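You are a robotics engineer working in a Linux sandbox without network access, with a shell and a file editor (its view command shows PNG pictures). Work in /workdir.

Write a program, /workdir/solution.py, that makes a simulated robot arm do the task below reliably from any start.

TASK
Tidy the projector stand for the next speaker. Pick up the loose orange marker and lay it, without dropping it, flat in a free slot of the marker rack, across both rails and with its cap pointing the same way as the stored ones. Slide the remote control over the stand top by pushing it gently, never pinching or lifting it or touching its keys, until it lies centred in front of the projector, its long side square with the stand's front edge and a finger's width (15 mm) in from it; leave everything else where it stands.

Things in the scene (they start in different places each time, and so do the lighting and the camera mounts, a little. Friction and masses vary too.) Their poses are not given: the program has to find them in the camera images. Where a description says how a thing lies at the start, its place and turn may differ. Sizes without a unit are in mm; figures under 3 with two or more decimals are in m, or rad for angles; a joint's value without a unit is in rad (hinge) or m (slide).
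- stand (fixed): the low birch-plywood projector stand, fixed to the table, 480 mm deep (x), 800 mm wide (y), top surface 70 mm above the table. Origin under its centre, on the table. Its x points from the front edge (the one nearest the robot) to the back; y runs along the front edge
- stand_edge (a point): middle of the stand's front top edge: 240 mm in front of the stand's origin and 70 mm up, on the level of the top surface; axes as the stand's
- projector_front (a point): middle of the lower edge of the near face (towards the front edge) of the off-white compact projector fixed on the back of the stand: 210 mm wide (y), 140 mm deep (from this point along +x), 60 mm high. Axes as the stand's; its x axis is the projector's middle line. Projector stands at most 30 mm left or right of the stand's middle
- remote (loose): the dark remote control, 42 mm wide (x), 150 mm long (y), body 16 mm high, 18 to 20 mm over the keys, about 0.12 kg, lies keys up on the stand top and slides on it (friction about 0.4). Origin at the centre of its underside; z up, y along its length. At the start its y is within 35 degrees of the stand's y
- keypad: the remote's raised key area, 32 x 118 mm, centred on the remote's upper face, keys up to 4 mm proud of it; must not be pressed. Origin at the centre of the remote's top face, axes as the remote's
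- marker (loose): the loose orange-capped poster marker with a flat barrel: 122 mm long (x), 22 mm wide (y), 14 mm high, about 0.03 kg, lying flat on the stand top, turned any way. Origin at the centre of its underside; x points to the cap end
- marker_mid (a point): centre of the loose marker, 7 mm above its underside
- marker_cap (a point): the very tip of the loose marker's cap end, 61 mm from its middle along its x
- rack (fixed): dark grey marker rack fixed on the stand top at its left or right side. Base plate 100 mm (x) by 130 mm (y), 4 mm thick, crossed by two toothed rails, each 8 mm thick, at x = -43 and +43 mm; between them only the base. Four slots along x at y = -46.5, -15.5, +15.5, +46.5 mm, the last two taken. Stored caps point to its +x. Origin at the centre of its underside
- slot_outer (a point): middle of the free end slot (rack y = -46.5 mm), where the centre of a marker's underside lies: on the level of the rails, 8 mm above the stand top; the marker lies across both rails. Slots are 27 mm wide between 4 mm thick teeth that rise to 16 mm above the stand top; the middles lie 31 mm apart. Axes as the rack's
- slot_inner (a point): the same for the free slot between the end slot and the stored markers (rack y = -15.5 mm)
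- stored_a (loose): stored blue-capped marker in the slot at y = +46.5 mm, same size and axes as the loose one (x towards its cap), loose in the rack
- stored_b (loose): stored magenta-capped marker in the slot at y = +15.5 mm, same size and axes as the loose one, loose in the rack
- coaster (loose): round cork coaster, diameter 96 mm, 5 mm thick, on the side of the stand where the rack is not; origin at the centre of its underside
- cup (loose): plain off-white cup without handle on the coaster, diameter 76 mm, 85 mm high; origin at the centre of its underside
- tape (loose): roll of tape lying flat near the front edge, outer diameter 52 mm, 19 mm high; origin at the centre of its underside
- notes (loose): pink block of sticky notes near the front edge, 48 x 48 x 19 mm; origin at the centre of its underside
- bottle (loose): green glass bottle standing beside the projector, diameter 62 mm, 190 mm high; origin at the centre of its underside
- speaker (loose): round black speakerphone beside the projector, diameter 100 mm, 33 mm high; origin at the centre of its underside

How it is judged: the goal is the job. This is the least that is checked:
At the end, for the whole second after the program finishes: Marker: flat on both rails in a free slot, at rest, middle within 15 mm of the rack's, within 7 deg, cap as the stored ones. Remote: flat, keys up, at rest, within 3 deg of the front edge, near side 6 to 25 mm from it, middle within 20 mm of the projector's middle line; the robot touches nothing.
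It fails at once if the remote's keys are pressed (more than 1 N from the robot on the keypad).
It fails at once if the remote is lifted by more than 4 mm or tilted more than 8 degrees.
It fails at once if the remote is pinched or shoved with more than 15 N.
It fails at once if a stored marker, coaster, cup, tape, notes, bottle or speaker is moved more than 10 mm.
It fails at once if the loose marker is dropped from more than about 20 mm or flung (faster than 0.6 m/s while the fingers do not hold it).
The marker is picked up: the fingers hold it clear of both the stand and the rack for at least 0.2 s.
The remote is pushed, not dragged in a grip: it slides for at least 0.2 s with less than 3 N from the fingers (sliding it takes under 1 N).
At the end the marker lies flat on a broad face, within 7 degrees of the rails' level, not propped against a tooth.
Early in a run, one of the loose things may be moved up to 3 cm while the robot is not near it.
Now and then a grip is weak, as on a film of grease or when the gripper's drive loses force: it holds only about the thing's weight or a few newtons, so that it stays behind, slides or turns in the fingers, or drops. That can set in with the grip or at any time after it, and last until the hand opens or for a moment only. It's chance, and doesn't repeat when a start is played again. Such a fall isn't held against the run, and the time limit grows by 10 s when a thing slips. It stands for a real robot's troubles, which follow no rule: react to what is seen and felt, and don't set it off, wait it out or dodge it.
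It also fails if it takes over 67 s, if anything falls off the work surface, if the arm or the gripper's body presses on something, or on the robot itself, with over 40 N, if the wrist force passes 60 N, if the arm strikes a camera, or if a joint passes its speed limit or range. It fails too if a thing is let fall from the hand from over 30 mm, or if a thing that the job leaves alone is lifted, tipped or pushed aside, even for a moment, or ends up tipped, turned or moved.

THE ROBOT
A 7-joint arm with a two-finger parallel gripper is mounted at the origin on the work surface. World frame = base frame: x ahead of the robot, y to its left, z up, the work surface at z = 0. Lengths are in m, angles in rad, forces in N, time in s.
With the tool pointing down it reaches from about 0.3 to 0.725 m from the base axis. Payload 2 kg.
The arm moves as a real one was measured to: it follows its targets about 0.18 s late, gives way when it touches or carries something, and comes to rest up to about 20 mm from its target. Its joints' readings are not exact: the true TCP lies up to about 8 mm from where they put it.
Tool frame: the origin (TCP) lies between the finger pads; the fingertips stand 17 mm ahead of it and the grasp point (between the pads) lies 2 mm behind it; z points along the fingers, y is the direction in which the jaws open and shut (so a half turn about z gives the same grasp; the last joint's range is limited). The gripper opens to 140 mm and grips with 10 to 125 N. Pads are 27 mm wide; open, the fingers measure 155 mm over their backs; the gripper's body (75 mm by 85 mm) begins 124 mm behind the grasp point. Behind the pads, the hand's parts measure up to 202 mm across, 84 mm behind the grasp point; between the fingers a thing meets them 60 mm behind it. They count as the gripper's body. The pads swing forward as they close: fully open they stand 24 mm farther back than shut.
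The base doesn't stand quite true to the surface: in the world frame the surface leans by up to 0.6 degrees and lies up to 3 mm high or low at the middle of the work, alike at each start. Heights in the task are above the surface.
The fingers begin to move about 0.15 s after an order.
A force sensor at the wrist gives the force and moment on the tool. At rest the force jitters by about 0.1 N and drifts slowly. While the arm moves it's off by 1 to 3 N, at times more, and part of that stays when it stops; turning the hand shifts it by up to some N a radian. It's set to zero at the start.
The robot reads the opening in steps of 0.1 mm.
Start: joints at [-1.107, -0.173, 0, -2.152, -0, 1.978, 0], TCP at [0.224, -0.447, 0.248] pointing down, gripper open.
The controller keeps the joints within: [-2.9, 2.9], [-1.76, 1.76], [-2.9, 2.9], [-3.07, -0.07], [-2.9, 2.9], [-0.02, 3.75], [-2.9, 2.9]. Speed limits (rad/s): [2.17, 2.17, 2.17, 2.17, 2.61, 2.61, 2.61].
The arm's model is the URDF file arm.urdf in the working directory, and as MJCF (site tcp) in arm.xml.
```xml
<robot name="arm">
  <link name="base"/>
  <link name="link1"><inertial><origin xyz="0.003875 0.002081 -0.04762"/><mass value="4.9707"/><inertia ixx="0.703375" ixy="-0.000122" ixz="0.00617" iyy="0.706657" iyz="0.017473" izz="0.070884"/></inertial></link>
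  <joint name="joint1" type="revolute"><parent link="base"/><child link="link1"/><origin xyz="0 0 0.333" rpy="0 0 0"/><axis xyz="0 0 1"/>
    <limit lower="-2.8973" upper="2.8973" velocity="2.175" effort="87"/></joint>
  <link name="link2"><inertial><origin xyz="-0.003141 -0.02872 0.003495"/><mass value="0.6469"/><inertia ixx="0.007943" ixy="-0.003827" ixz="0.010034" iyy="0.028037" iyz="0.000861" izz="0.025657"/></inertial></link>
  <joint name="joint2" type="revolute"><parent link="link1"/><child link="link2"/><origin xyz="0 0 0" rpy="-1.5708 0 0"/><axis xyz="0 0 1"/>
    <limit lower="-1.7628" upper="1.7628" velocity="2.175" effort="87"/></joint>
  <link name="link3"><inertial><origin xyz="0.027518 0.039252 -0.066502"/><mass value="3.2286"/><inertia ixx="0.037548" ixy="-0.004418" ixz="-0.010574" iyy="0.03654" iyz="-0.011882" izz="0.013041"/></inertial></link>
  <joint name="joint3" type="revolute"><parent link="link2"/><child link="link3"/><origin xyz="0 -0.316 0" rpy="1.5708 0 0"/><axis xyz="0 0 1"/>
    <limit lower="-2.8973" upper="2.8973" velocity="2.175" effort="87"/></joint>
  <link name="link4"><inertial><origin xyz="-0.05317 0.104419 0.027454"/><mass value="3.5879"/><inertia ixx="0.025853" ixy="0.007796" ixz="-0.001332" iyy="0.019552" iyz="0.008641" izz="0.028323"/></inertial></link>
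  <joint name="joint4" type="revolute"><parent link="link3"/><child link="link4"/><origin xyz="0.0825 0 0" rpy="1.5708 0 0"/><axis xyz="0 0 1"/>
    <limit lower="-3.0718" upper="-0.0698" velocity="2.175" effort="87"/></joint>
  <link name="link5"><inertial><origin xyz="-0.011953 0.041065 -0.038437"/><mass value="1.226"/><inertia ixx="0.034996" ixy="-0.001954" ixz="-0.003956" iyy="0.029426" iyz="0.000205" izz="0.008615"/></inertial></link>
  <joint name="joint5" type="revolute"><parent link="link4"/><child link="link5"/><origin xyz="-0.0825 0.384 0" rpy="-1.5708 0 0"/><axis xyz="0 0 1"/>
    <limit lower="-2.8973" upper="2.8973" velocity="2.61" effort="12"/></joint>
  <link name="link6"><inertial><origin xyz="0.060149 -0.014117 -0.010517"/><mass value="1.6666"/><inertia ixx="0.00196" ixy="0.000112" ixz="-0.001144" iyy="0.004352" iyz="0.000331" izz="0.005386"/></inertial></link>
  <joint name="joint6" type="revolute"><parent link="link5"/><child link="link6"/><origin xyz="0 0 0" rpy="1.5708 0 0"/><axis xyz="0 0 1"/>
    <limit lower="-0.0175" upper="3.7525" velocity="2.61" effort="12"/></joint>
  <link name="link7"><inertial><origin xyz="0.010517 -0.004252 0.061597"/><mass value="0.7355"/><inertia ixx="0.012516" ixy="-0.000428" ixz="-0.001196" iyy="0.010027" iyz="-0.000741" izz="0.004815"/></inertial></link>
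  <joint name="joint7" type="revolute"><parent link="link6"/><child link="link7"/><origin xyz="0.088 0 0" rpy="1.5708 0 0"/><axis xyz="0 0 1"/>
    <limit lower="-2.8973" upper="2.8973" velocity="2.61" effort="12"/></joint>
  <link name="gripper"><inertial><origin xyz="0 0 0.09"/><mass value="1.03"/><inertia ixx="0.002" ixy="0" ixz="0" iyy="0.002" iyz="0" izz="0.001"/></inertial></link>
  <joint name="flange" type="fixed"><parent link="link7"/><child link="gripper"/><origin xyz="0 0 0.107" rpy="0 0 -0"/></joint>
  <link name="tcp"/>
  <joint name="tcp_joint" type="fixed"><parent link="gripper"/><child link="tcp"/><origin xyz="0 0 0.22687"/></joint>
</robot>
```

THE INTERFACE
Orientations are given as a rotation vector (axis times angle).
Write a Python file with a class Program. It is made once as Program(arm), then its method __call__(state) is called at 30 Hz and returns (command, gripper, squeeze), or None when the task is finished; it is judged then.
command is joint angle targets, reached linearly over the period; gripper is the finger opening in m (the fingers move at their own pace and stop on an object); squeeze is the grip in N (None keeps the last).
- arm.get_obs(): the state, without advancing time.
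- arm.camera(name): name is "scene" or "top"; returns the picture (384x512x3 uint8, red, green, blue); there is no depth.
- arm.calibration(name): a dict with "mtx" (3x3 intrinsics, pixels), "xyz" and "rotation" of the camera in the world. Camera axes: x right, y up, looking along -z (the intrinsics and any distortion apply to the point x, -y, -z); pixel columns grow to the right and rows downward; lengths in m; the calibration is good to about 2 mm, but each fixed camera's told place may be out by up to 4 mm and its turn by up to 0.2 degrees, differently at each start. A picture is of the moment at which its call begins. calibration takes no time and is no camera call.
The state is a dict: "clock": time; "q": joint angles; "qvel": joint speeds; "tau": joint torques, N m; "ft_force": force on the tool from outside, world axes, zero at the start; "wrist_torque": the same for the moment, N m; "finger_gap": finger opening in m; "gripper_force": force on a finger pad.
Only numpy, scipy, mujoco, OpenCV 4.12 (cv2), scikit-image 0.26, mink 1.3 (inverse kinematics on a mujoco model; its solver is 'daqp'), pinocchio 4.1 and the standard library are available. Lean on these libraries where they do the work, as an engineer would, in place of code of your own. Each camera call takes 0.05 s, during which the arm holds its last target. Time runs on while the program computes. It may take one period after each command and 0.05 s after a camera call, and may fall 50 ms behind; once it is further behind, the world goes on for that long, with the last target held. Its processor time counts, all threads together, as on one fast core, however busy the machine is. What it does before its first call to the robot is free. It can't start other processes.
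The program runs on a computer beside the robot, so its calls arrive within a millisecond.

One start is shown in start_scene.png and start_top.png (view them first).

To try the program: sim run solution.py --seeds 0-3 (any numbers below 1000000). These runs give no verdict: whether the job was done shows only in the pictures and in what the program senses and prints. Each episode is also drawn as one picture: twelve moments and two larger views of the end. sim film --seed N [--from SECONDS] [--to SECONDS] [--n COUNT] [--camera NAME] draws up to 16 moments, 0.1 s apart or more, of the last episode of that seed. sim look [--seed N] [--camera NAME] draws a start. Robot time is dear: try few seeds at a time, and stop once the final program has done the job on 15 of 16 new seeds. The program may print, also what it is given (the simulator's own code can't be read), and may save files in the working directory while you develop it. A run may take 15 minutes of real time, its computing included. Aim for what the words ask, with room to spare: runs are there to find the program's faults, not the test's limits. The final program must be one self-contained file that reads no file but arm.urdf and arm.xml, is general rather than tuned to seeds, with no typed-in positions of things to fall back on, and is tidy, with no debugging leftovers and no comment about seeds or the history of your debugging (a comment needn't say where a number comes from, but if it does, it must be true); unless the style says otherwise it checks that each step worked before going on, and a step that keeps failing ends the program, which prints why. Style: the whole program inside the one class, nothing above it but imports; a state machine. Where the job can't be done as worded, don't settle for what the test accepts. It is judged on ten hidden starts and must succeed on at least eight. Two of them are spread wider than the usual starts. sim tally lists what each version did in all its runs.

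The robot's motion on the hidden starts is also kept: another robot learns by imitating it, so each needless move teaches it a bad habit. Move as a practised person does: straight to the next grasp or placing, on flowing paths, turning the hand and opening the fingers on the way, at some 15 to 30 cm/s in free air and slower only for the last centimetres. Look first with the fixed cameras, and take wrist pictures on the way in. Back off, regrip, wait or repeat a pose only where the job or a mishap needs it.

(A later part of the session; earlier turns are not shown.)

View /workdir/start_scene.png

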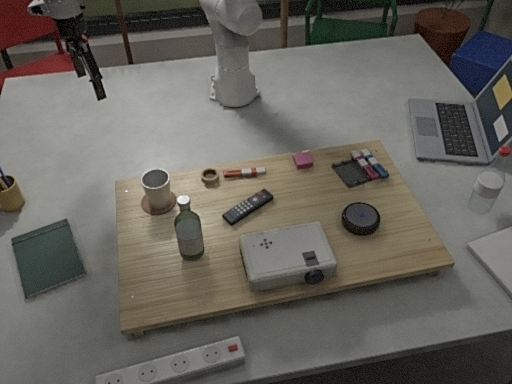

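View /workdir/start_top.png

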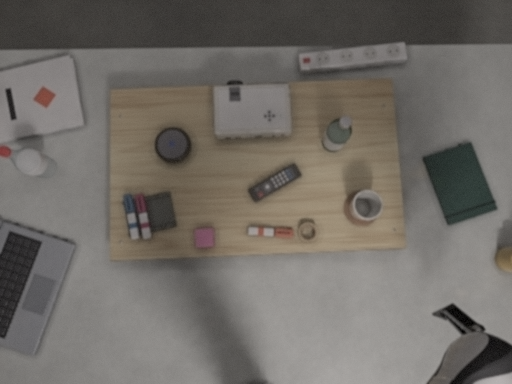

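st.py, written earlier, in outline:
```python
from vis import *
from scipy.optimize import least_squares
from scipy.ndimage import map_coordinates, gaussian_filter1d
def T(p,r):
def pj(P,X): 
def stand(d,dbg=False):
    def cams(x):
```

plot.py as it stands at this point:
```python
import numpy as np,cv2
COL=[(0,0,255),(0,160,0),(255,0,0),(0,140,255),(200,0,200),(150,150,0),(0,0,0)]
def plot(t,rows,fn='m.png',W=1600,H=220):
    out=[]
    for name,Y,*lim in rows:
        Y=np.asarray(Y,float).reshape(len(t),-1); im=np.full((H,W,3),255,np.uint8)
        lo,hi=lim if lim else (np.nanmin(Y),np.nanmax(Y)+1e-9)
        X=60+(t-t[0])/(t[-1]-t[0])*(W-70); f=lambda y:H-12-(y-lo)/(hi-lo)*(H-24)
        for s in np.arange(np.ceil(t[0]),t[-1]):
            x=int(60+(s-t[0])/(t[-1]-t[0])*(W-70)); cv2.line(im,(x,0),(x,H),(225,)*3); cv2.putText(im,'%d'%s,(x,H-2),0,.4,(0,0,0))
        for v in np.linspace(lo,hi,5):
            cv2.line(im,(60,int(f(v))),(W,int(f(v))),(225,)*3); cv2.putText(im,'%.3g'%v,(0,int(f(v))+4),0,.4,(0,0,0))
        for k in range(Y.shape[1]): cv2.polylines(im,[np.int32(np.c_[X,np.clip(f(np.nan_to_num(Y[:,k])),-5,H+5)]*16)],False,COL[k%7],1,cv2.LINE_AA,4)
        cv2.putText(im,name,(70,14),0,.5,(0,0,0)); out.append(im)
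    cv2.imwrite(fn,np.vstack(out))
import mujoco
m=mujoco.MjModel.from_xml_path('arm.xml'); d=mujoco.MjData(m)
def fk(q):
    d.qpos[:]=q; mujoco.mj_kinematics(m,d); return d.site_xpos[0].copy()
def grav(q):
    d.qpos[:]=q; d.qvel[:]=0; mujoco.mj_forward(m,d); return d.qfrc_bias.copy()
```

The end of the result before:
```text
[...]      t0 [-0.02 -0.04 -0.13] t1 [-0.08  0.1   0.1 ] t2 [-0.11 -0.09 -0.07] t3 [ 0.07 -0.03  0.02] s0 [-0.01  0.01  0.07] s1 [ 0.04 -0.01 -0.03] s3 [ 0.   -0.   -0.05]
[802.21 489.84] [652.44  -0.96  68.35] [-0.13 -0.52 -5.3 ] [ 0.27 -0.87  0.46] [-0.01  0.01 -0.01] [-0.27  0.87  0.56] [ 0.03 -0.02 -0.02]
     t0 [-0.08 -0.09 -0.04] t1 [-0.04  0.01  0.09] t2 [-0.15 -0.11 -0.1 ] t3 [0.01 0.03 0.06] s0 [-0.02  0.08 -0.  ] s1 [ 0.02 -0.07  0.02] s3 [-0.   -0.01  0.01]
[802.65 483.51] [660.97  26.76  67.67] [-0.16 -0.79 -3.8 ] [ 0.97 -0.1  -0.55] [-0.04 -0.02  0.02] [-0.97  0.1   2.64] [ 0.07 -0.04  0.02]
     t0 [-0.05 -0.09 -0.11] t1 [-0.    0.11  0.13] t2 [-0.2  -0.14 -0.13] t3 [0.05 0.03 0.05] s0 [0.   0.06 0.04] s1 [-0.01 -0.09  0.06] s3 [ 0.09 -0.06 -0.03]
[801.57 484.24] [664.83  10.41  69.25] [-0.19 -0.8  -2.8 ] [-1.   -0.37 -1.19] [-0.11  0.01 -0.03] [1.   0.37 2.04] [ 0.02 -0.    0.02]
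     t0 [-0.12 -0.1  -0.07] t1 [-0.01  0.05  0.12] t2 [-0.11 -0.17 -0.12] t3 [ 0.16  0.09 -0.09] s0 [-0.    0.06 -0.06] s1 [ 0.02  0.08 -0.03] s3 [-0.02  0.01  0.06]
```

```bash
cd /workdir; cat > a3.py <<'E'
from st import *
def orth(im,P,z,x0,x1,y0,y1,res):
    X,Y=np.meshgrid(np.arange(x1,x0,-res),np.arange(y1,y0,-res),indexing='ij')
    uv=pj(P,np.stack([X,Y,np.full_like(X,z)],-1)).astype(np.float32)
    return cv2.remap(im,uv[...,0],uv[...,1],cv2.INTER_CUBIC)
o=[];f=[]
for i in range(14):
    x,P,ims=stand(load(i)); a=orth(ims['top'],P['top'],.016,-.25,.24,-.4,.4,.0016)
    s=a.sum(2)+20; 
    f.append(np.dstack([128+400*(a[...,0]-a[...,1])/s,128+400*(a[...,1]-a[...,2])/s,a.mean(2)]))
    o.append(a*1.4)
    if i in(0,1,6):
        for n in ims:
            print(i,n,np.median(orth(ims[n],P[n],0,-.2,.2,-.3,.3,.01),axis=(0,1)))
g=lambda o:np.vstack([np.hstack(o[i*3:i*3+3]) for i in range(4)])
cv2.imwrite('m.png',g(o)[...,::-1]); cv2.imwrite('m2.png',np.hstack([np.vstack([x[...,k] for x in f[:5]]) for k in range(3)]))
E
python a3.py
```

View /workdir/m.png

View /workdir/m2.png

```text
0 top [141.24 124.65 105.76]
0 scene [130.83 120.01 102.43]
1 top [134.51 121.58 100.5 ]
1 scene [148.26 134.91 110.09]
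6 top [111.23  96.1   81.58]
6 scene [124.59 108.13  89.67]
[ WARN:0@2.527] global loadsave.cpp:1063 imwrite_ Unsupported depth image for selected encoder is fallbacked to CV_8U.
```

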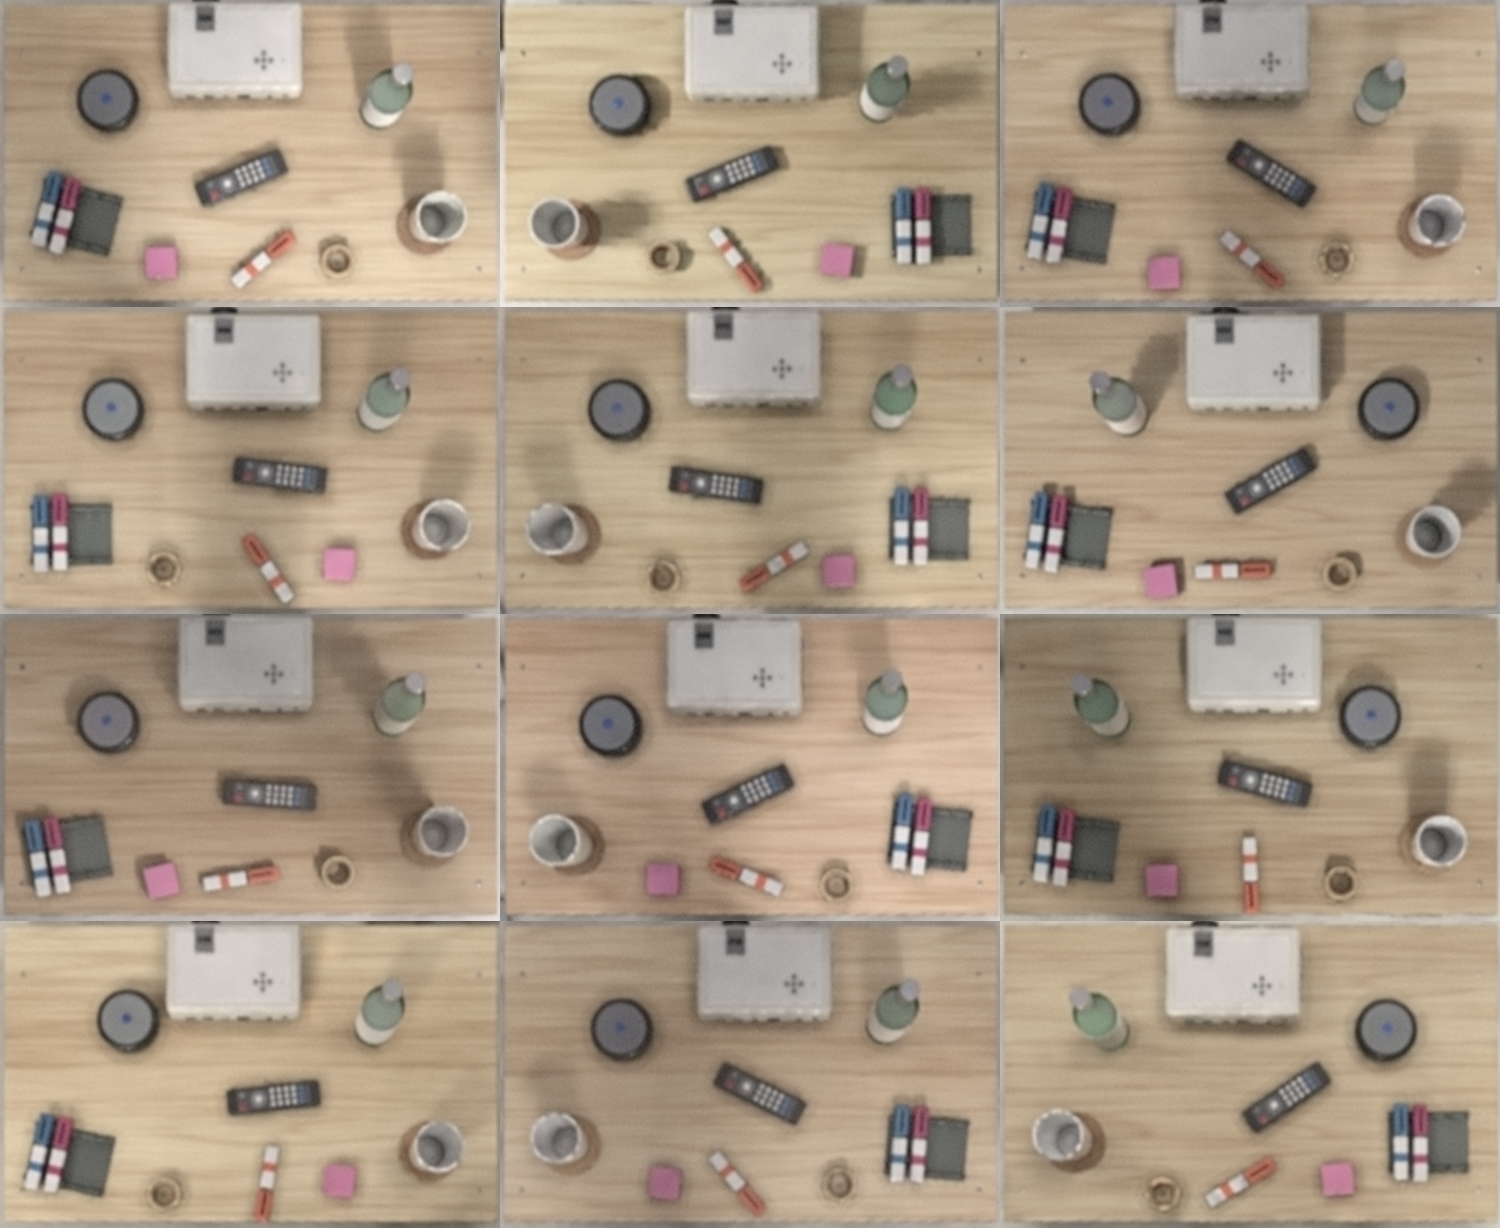

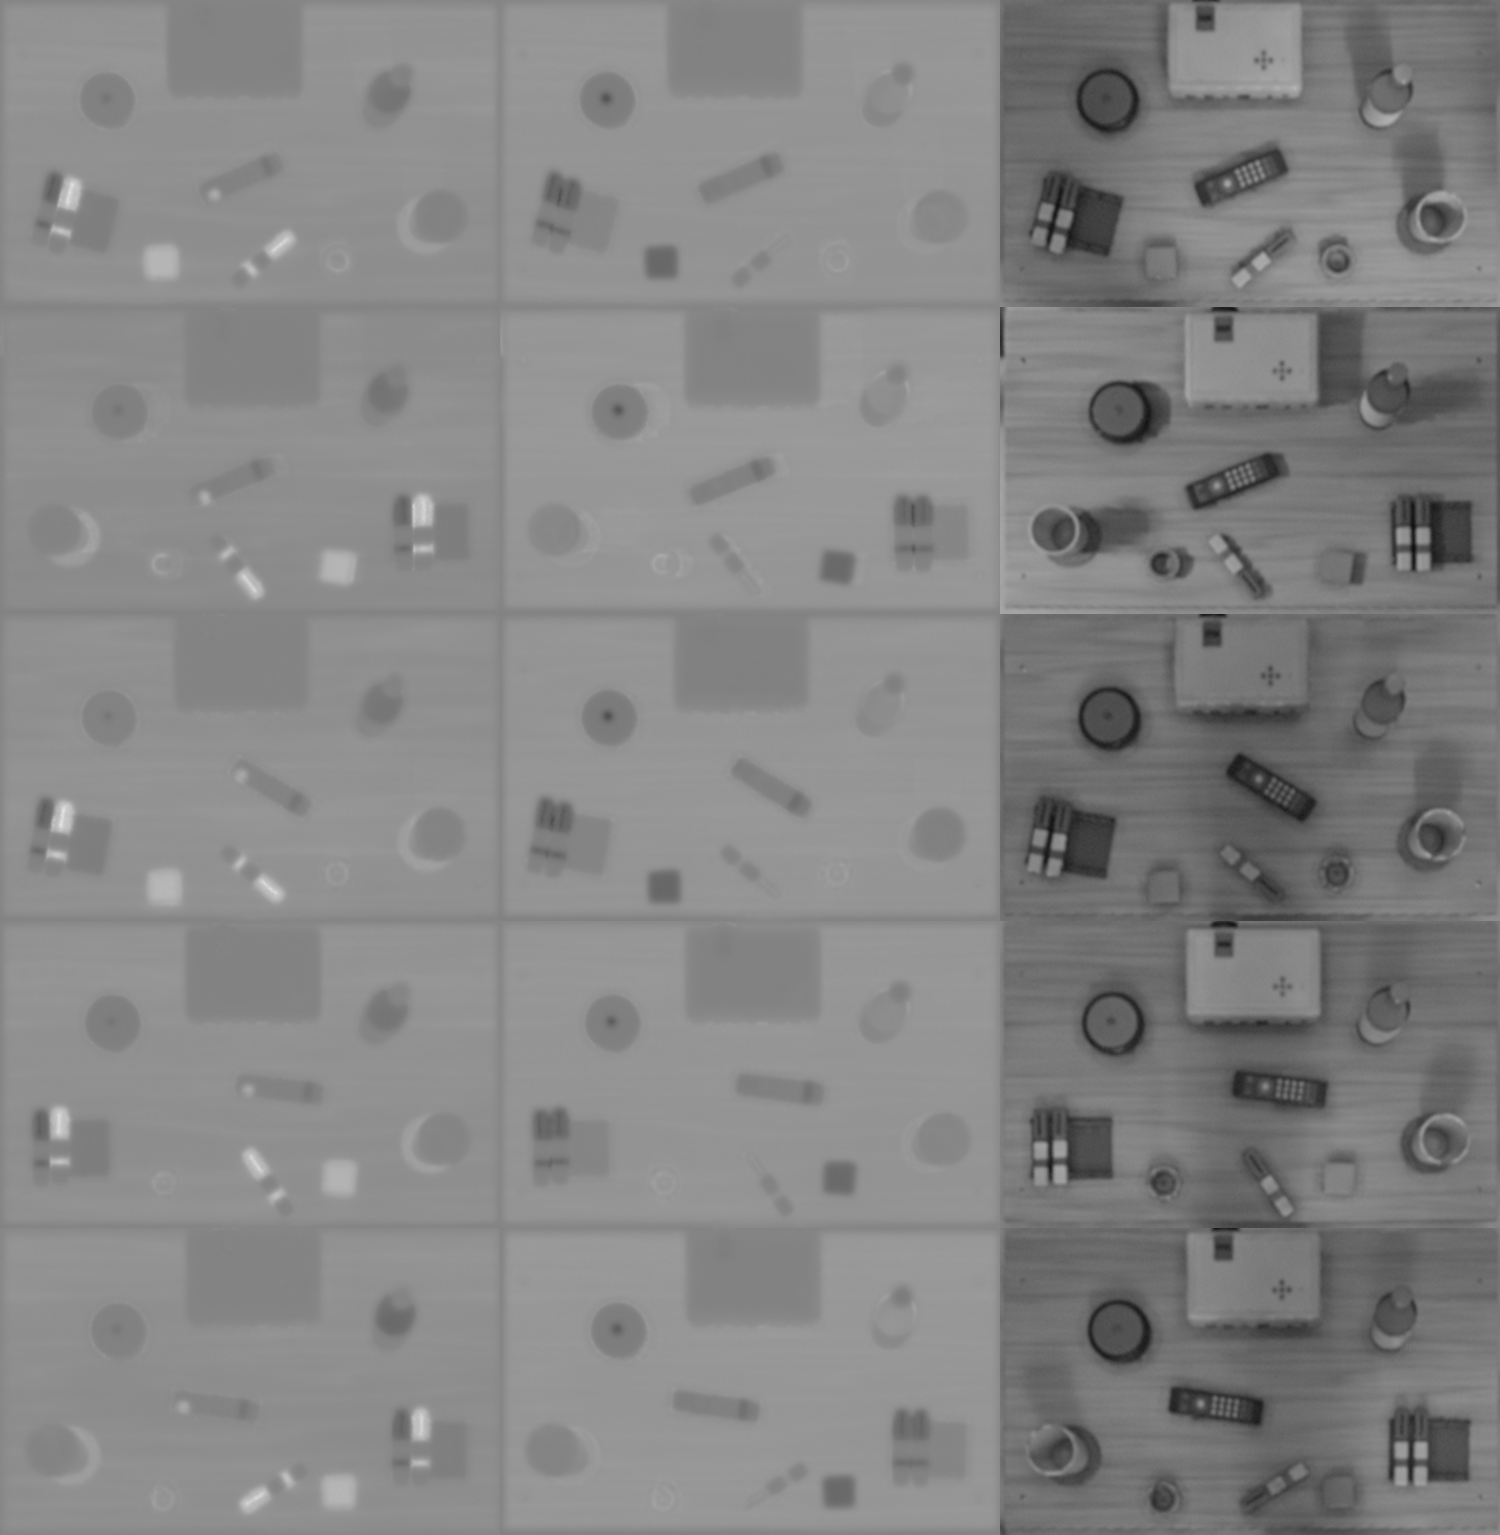

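```bash
cd /workdir; cat > a4.py <<'E'
from st import *
import plot
x,P,ims0=stand(load(1)); W=T(x[:3],x[3:6]); Wi=np.linalg.inv(W)
log,ims=pickle.load(open('exp1.pkl','rb'))
out=[]
for st,(a,b) in ims:
    p=plot.fk(st['q']); R=plot.d.site_xmat[0].reshape(3,3); g=st['finger_gap']
    ret=.1*(1-np.cos(np.arcsin(g/.2-.049)))
    c=pj(P['scene'],Wi[:3,:3]@p+Wi[:3,3]).astype(int)-[40,50]; k=8
    im=cv2.convertScaleAbs(cv2.resize(b[c[1]:c[1]+70,c[0]:c[0]+80,::-1],None,fx=k,fy=k,interpolation=cv2.INTER_CUBIC),alpha=1.6)
    for s in(-1,1):
        V=np.array([[i*.0135,s*(g/2+j*.0075),.017-ret-l*.065] for i in(-1,1) for j in(0,1) for l in(0,1)])
        u=(pj(P['scene'],(V@R.T+p)@Wi[:3,:3].T+Wi[:3,3])-c+.5)*k-.5
        for i in range(8):
            for bit in(1,2,4):
                if not i&bit: cv2.line(im,tuple(np.int32(u[i])),tuple(np.int32(u[i|bit])),(0,0,255))
    out.append(im)
cv2.imwrite('m.png',np.vstack([np.hstack(out[:3]),np.hstack(out[3:]+[out[0]*0])]))
E
python a4.py
```

View /workdir/m.png

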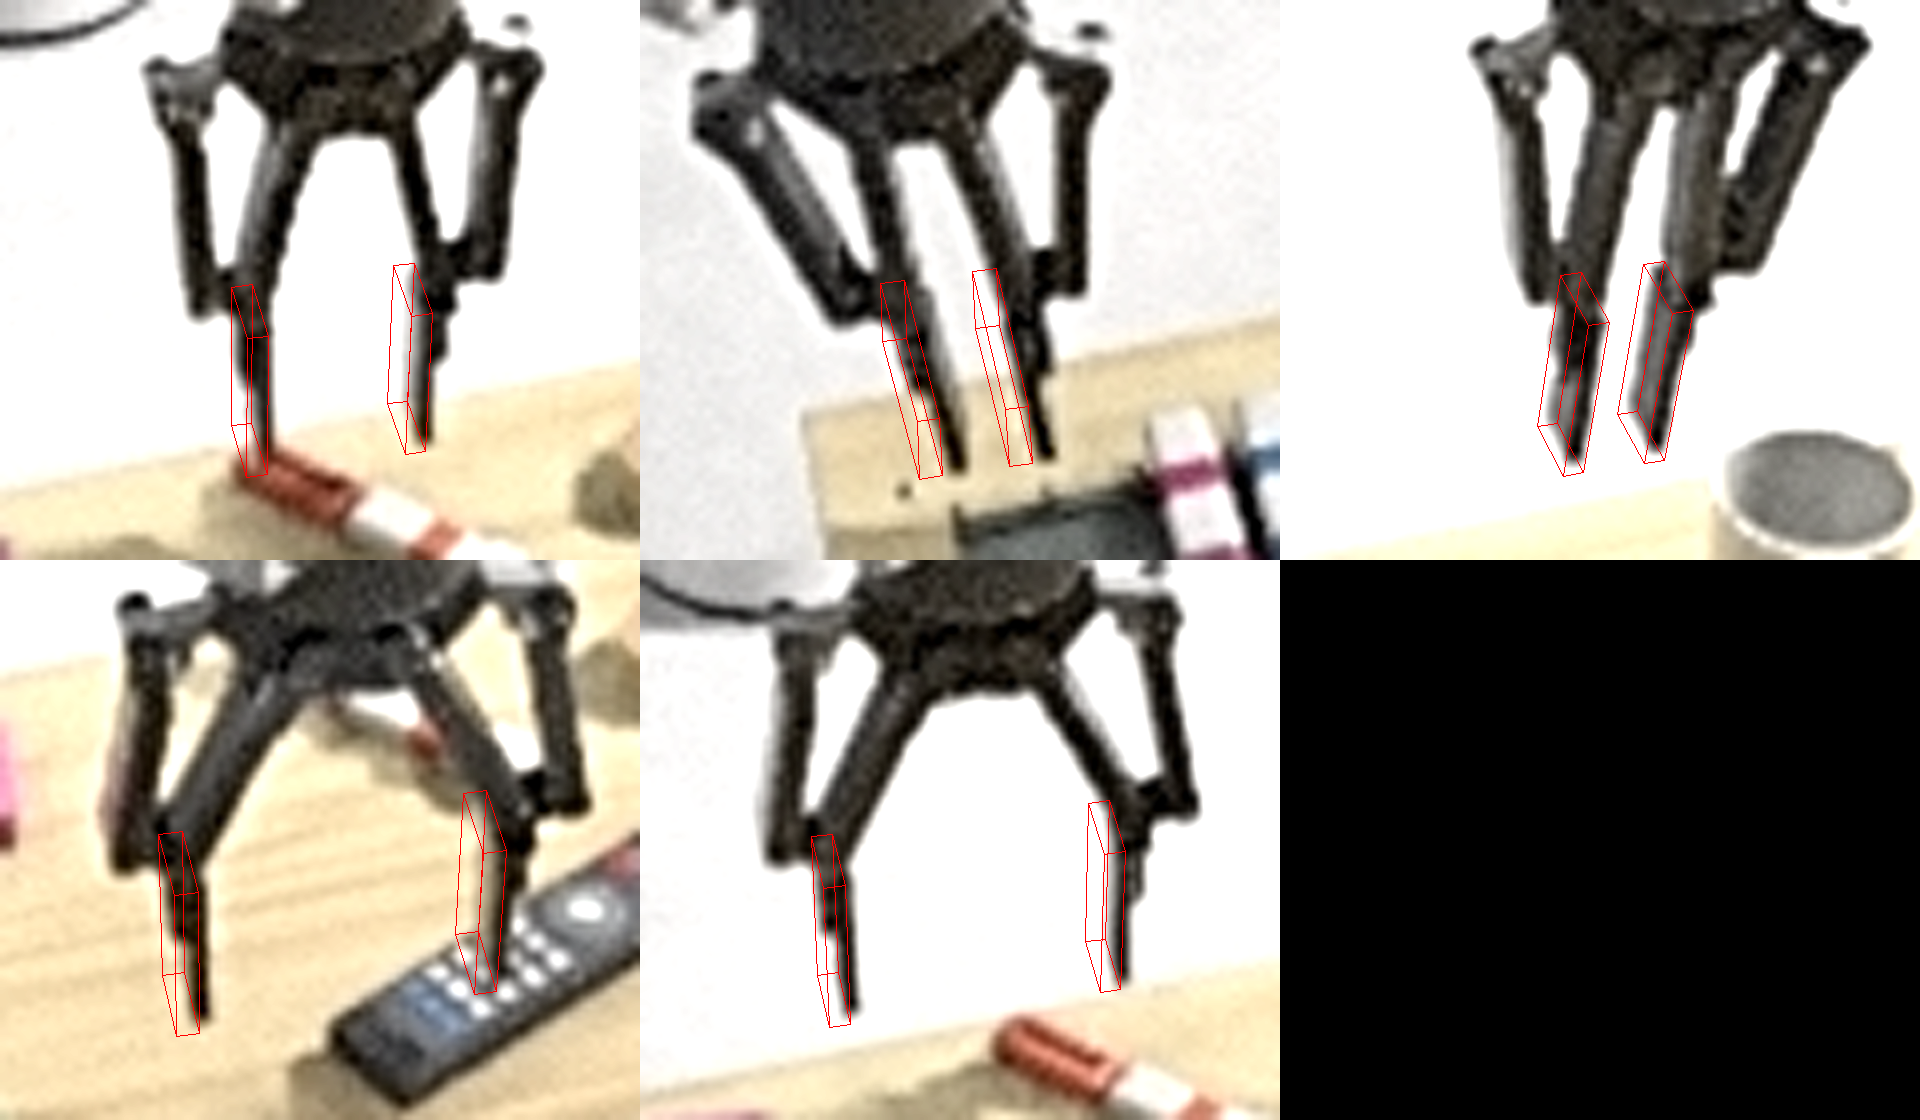

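```bash
cd /workdir; cat > a5.py <<'E'
from st import *
from scipy import ndimage as ndi
def orth(im,P,z,c,yaw,hx,hy,res):
    X,Y=np.meshgrid(np.arange(hx,-hx,-res)-res/2,np.arange(hy,-hy,-res)-res/2,indexing='ij')
    co,s=np.cos(yaw),np.sin(yaw)
    uv=pj(P,np.stack([c[0]+co*X-s*Y,c[1]+s*X+co*Y,np.full_like(X,z)],-1)).astype(np.float32)
    return cv2.remap(im,uv[...,0],uv[...,1],cv2.INTER_CUBIC)
A=[]
for i in range(14):
    x,P,ims=stand(load(i)); a=orth(ims['top'],P['top'],.014,(0,0),0,.24,.4,.001); s=a.sum(2)+20
    rg=(a[...,0]-a[...,1])/s; gb=(a[...,1]-a[...,2])/s
    xy=lambda m:np.array([.24,.4])-(np.argwhere(m)+.5)*.001
    lab,n=ndi.label((rg>.12)&(gb>.0)); ar=np.bincount(lab.ravel())[1:]; o=np.argsort(-ar)
    cap=xy(lab==o[0]+1).mean(0); band=xy(lab==o[1]+1).mean(0); d=cap-band; yaw=np.arctan2(d[1],d[0])
    print(i,ar[o],np.linalg.norm(d),'wood',np.median(rg).round(3)*100,np.median(gb).round(3)*100,'cap',np.median(rg[lab==o[0]+1]),np.median(gb[lab==o[0]+1]))
    c=cap-.036*d/np.linalg.norm(d)
    r=[orth(ims[n],P[n],.014,c,yaw,.08,.03,.00025) for n in ims]
    lab,n=ndi.label(ndi.binary_opening(rg+gb<.55*np.median(rg+gb),iterations=3)); 
    for k in range(1,n+1):
        p=xy(lab==k)
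        if 5000<len(p)<8500 and abs(p.mean(0)[1])<.1 and p.mean(0)[0]<.05:
            (cx,cy),sz,an=cv2.minAreaRect(np.float32(p)); an=np.radians((an+45)%90-45)
            r+=[orth(ims[n],P[n],.016,(cx,cy),an+np.pi/2,.08,.04,.00025) for n in ims]
    if len(r)==4:A.append(np.hstack(r))
cv2.imwrite('m.png',np.mean(A,0)[...,::-1]*1.5)
E
python a5.py
```

View /workdir/m.png

```text
0 [910 148   1] 0.06189231610968064 wood 4.0 4.9 cap 0.1460006 0.04140691
1 [833  82   3   2   2   2   1   1   1] 0.061984278993544036 wood 3.1 5.5 cap 0.14349502 0.043601986
2 [910 112   3   1   1   1   1   1   1   1   1] 0.06298064037354847 wood 4.0 5.0 cap 0.15153104 0.04160852
3 [930 136   1] 0.06136955330600439 wood 4.0 5.0 cap 0.14466257 0.042633027
4 [925 151] 0.062406215821559766 wood 3.5 5.4 cap 0.14656506 0.044327196
5 [1119  180   45    6    5    2    1    1    1] 0.06254386283160156 wood 4.0 4.8 cap 0.14562921 0.04359415
6 [889  64  12   9   5   2   1   1] 0.06225878829049337 wood 4.6 4.7 cap 0.13320626 0.03776052
7 [1091  201    1    1    1] 0.061432920327731344 wood 4.9 4.3 cap 0.15092382 0.041733574
8 [1001  108   12   10    6    4    1    1    1] 0.062078290017758615 wood 3.9 5.2999997 cap 0.15035088 0.04519468
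9 [907  90  15   2] 0.062247205291121994 wood 3.7 5.4 cap 0.15183808 0.04581643
10 [728  47   1   1   1   1   1] 0.06289294878628945 wood 4.0 4.5 cap 0.13967043 0.039773136
11 [1009  159    4    1    1    1    1    1] 0.06218092659747224 wood 3.8 5.2999997 cap 0.1482267 0.045625538
12 [941 101   1] 0.06317180761392499 wood 3.4 5.2000003 cap 0.14975576 0.044722863
13 [972  40   2   1   1] 0.062333866508265494 wood 4.5 4.2 cap 0.13545218 0.042158302
numpy/_core/fromnumeric.py:3860: RuntimeWarning: Mean of empty slice.
  return _methods._mean(a, axis=axis, dtype=dtype,
numpy/_core/_methods.py:144: RuntimeWarning: invalid value encountered in scalar divide
  ret = ret.dtype.type(ret / rcount)
Traceback (most recent call last):
  File "/workdir/a5.py", line 25, in <module>
    cv2.imwrite('m.png',np.mean(A,0)[...,::-1]*1.5)
                        ~~~~~~~~~~~~^^^^^^^^^^
IndexError: invalid index to scalar variable.
```

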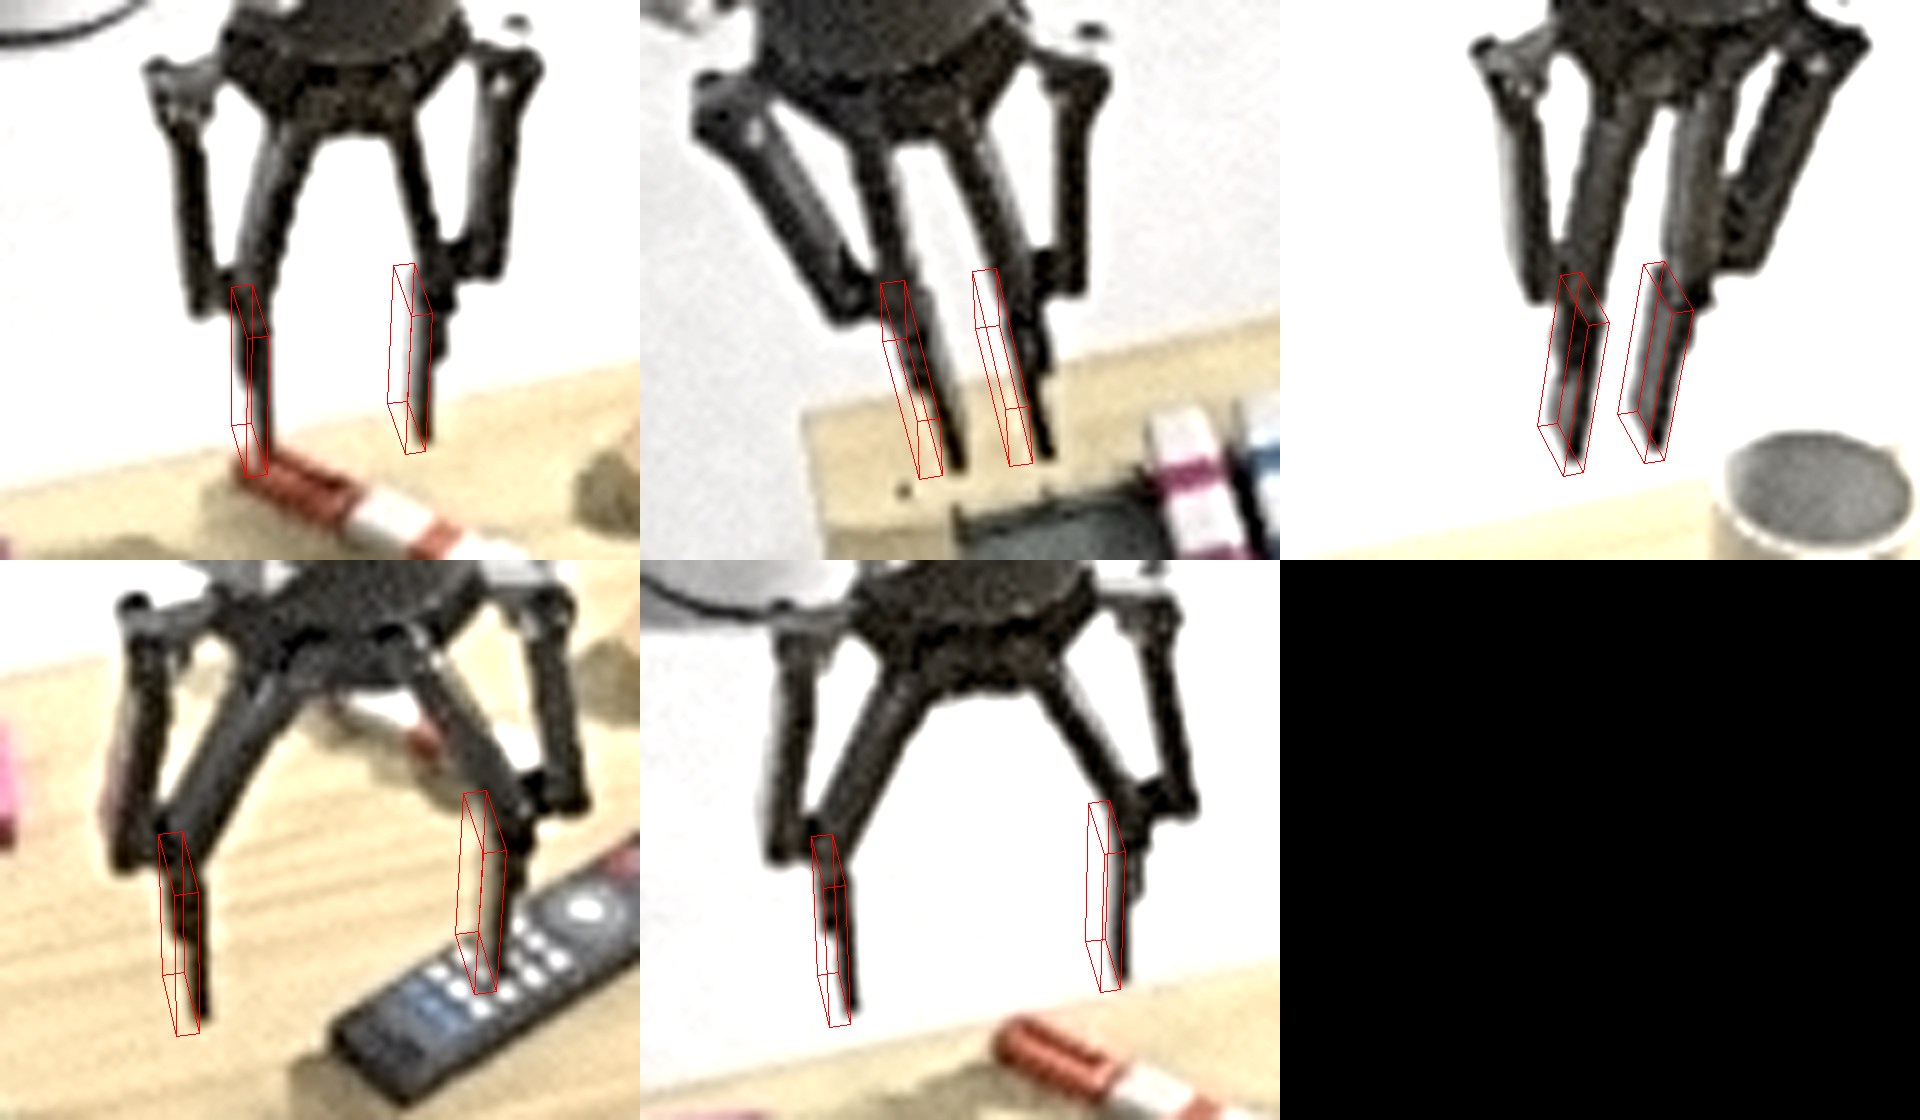

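```bash
cd /workdir; sed -i 's/5000<len(p)<8500/3500<len(p)<9500/; s/^cv2.imwrite/print(len(A));cv2.imwrite/; s/np.arange(hx,-hx,-res)/np.arange(hx,-hx+1e-7,-res)/; s/rg+gb<.55\*/gb<.6*/; s/np.median(rg+gb)/np.median(gb)/; s/^    print(i,ar.*//' a5.py; sed -i 's/^    for k in range(1,n+1):/    print(np.bincount(lab.ravel()))\n&/' a5.py; python a5.py
```

View /workdir/m.png

```text
[312296     82  32685    104   1059   6333   2001   5598  13355   5514   3497    734    717     25]
[309886    745     62     39  34005    146    199    995   6354   1898     60    174   5069     81   1330  12736   5394    671   3378    746     32]
[308954    494     60     32     96  33105    242    296     39     81     70     25     67     39     67     97    268     32     66    122     25   3266     32   6469
     39     53     32     25     40     53     74   5119  13426   5927    711    775   3454     39    118     71]
[311052     82  33353     82   3222   6400     50   5497  13499   5765   3521    725    727     25]
[311559    519  32658     52     32    104   1087    116   6360     74   1001     88    167     39     37     81   5067    303  13101   6185    186     46     64    685
   3286    687    224    112     48     32]
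[307724    211  34680     90     25   4890   6400     46    102   5232     25     39  13611     32   5757     39     97   3541    675    666     25     57     36]
[311131    148    214     25    186     32    137  32950    450    271     60     84   1077    119   6546     46    236   5315    123   5308  13651     60   3656    363
    810    751     25    154     72]
[311039    145  33509     98   1018    172    137   6528   1373    182   5574  13277     56   5631   3545    705    180    664    167]
[312761     82  33143     89   1023   6746    544   5558  13458   5699    666    777   3429     25]
[312078    122  32699     44   4548   6201   5009  13120   5543    629   3318    689]
[314200     97  33133    104   1101   6261    841   4943  12872   5682    645   3388    708     25]
[315856     97  32677     75    917   6149   5103  12742   5645   3366    672    676     25]
[311611    206     32  33992     82    979   6380   1314   5325  13265   5743     32     25    782    699   3419     75     39]
[310000    901  34415    130   1048   6641    142   1079    134   4968  12941    123   5647    153     46    109   3528    681    522    731     61]
14
[ WARN:0@4.429] global loadsave.cpp:1063 imwrite_ Unsupported depth image for selected encoder is fallbacked to CV_8U.
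```

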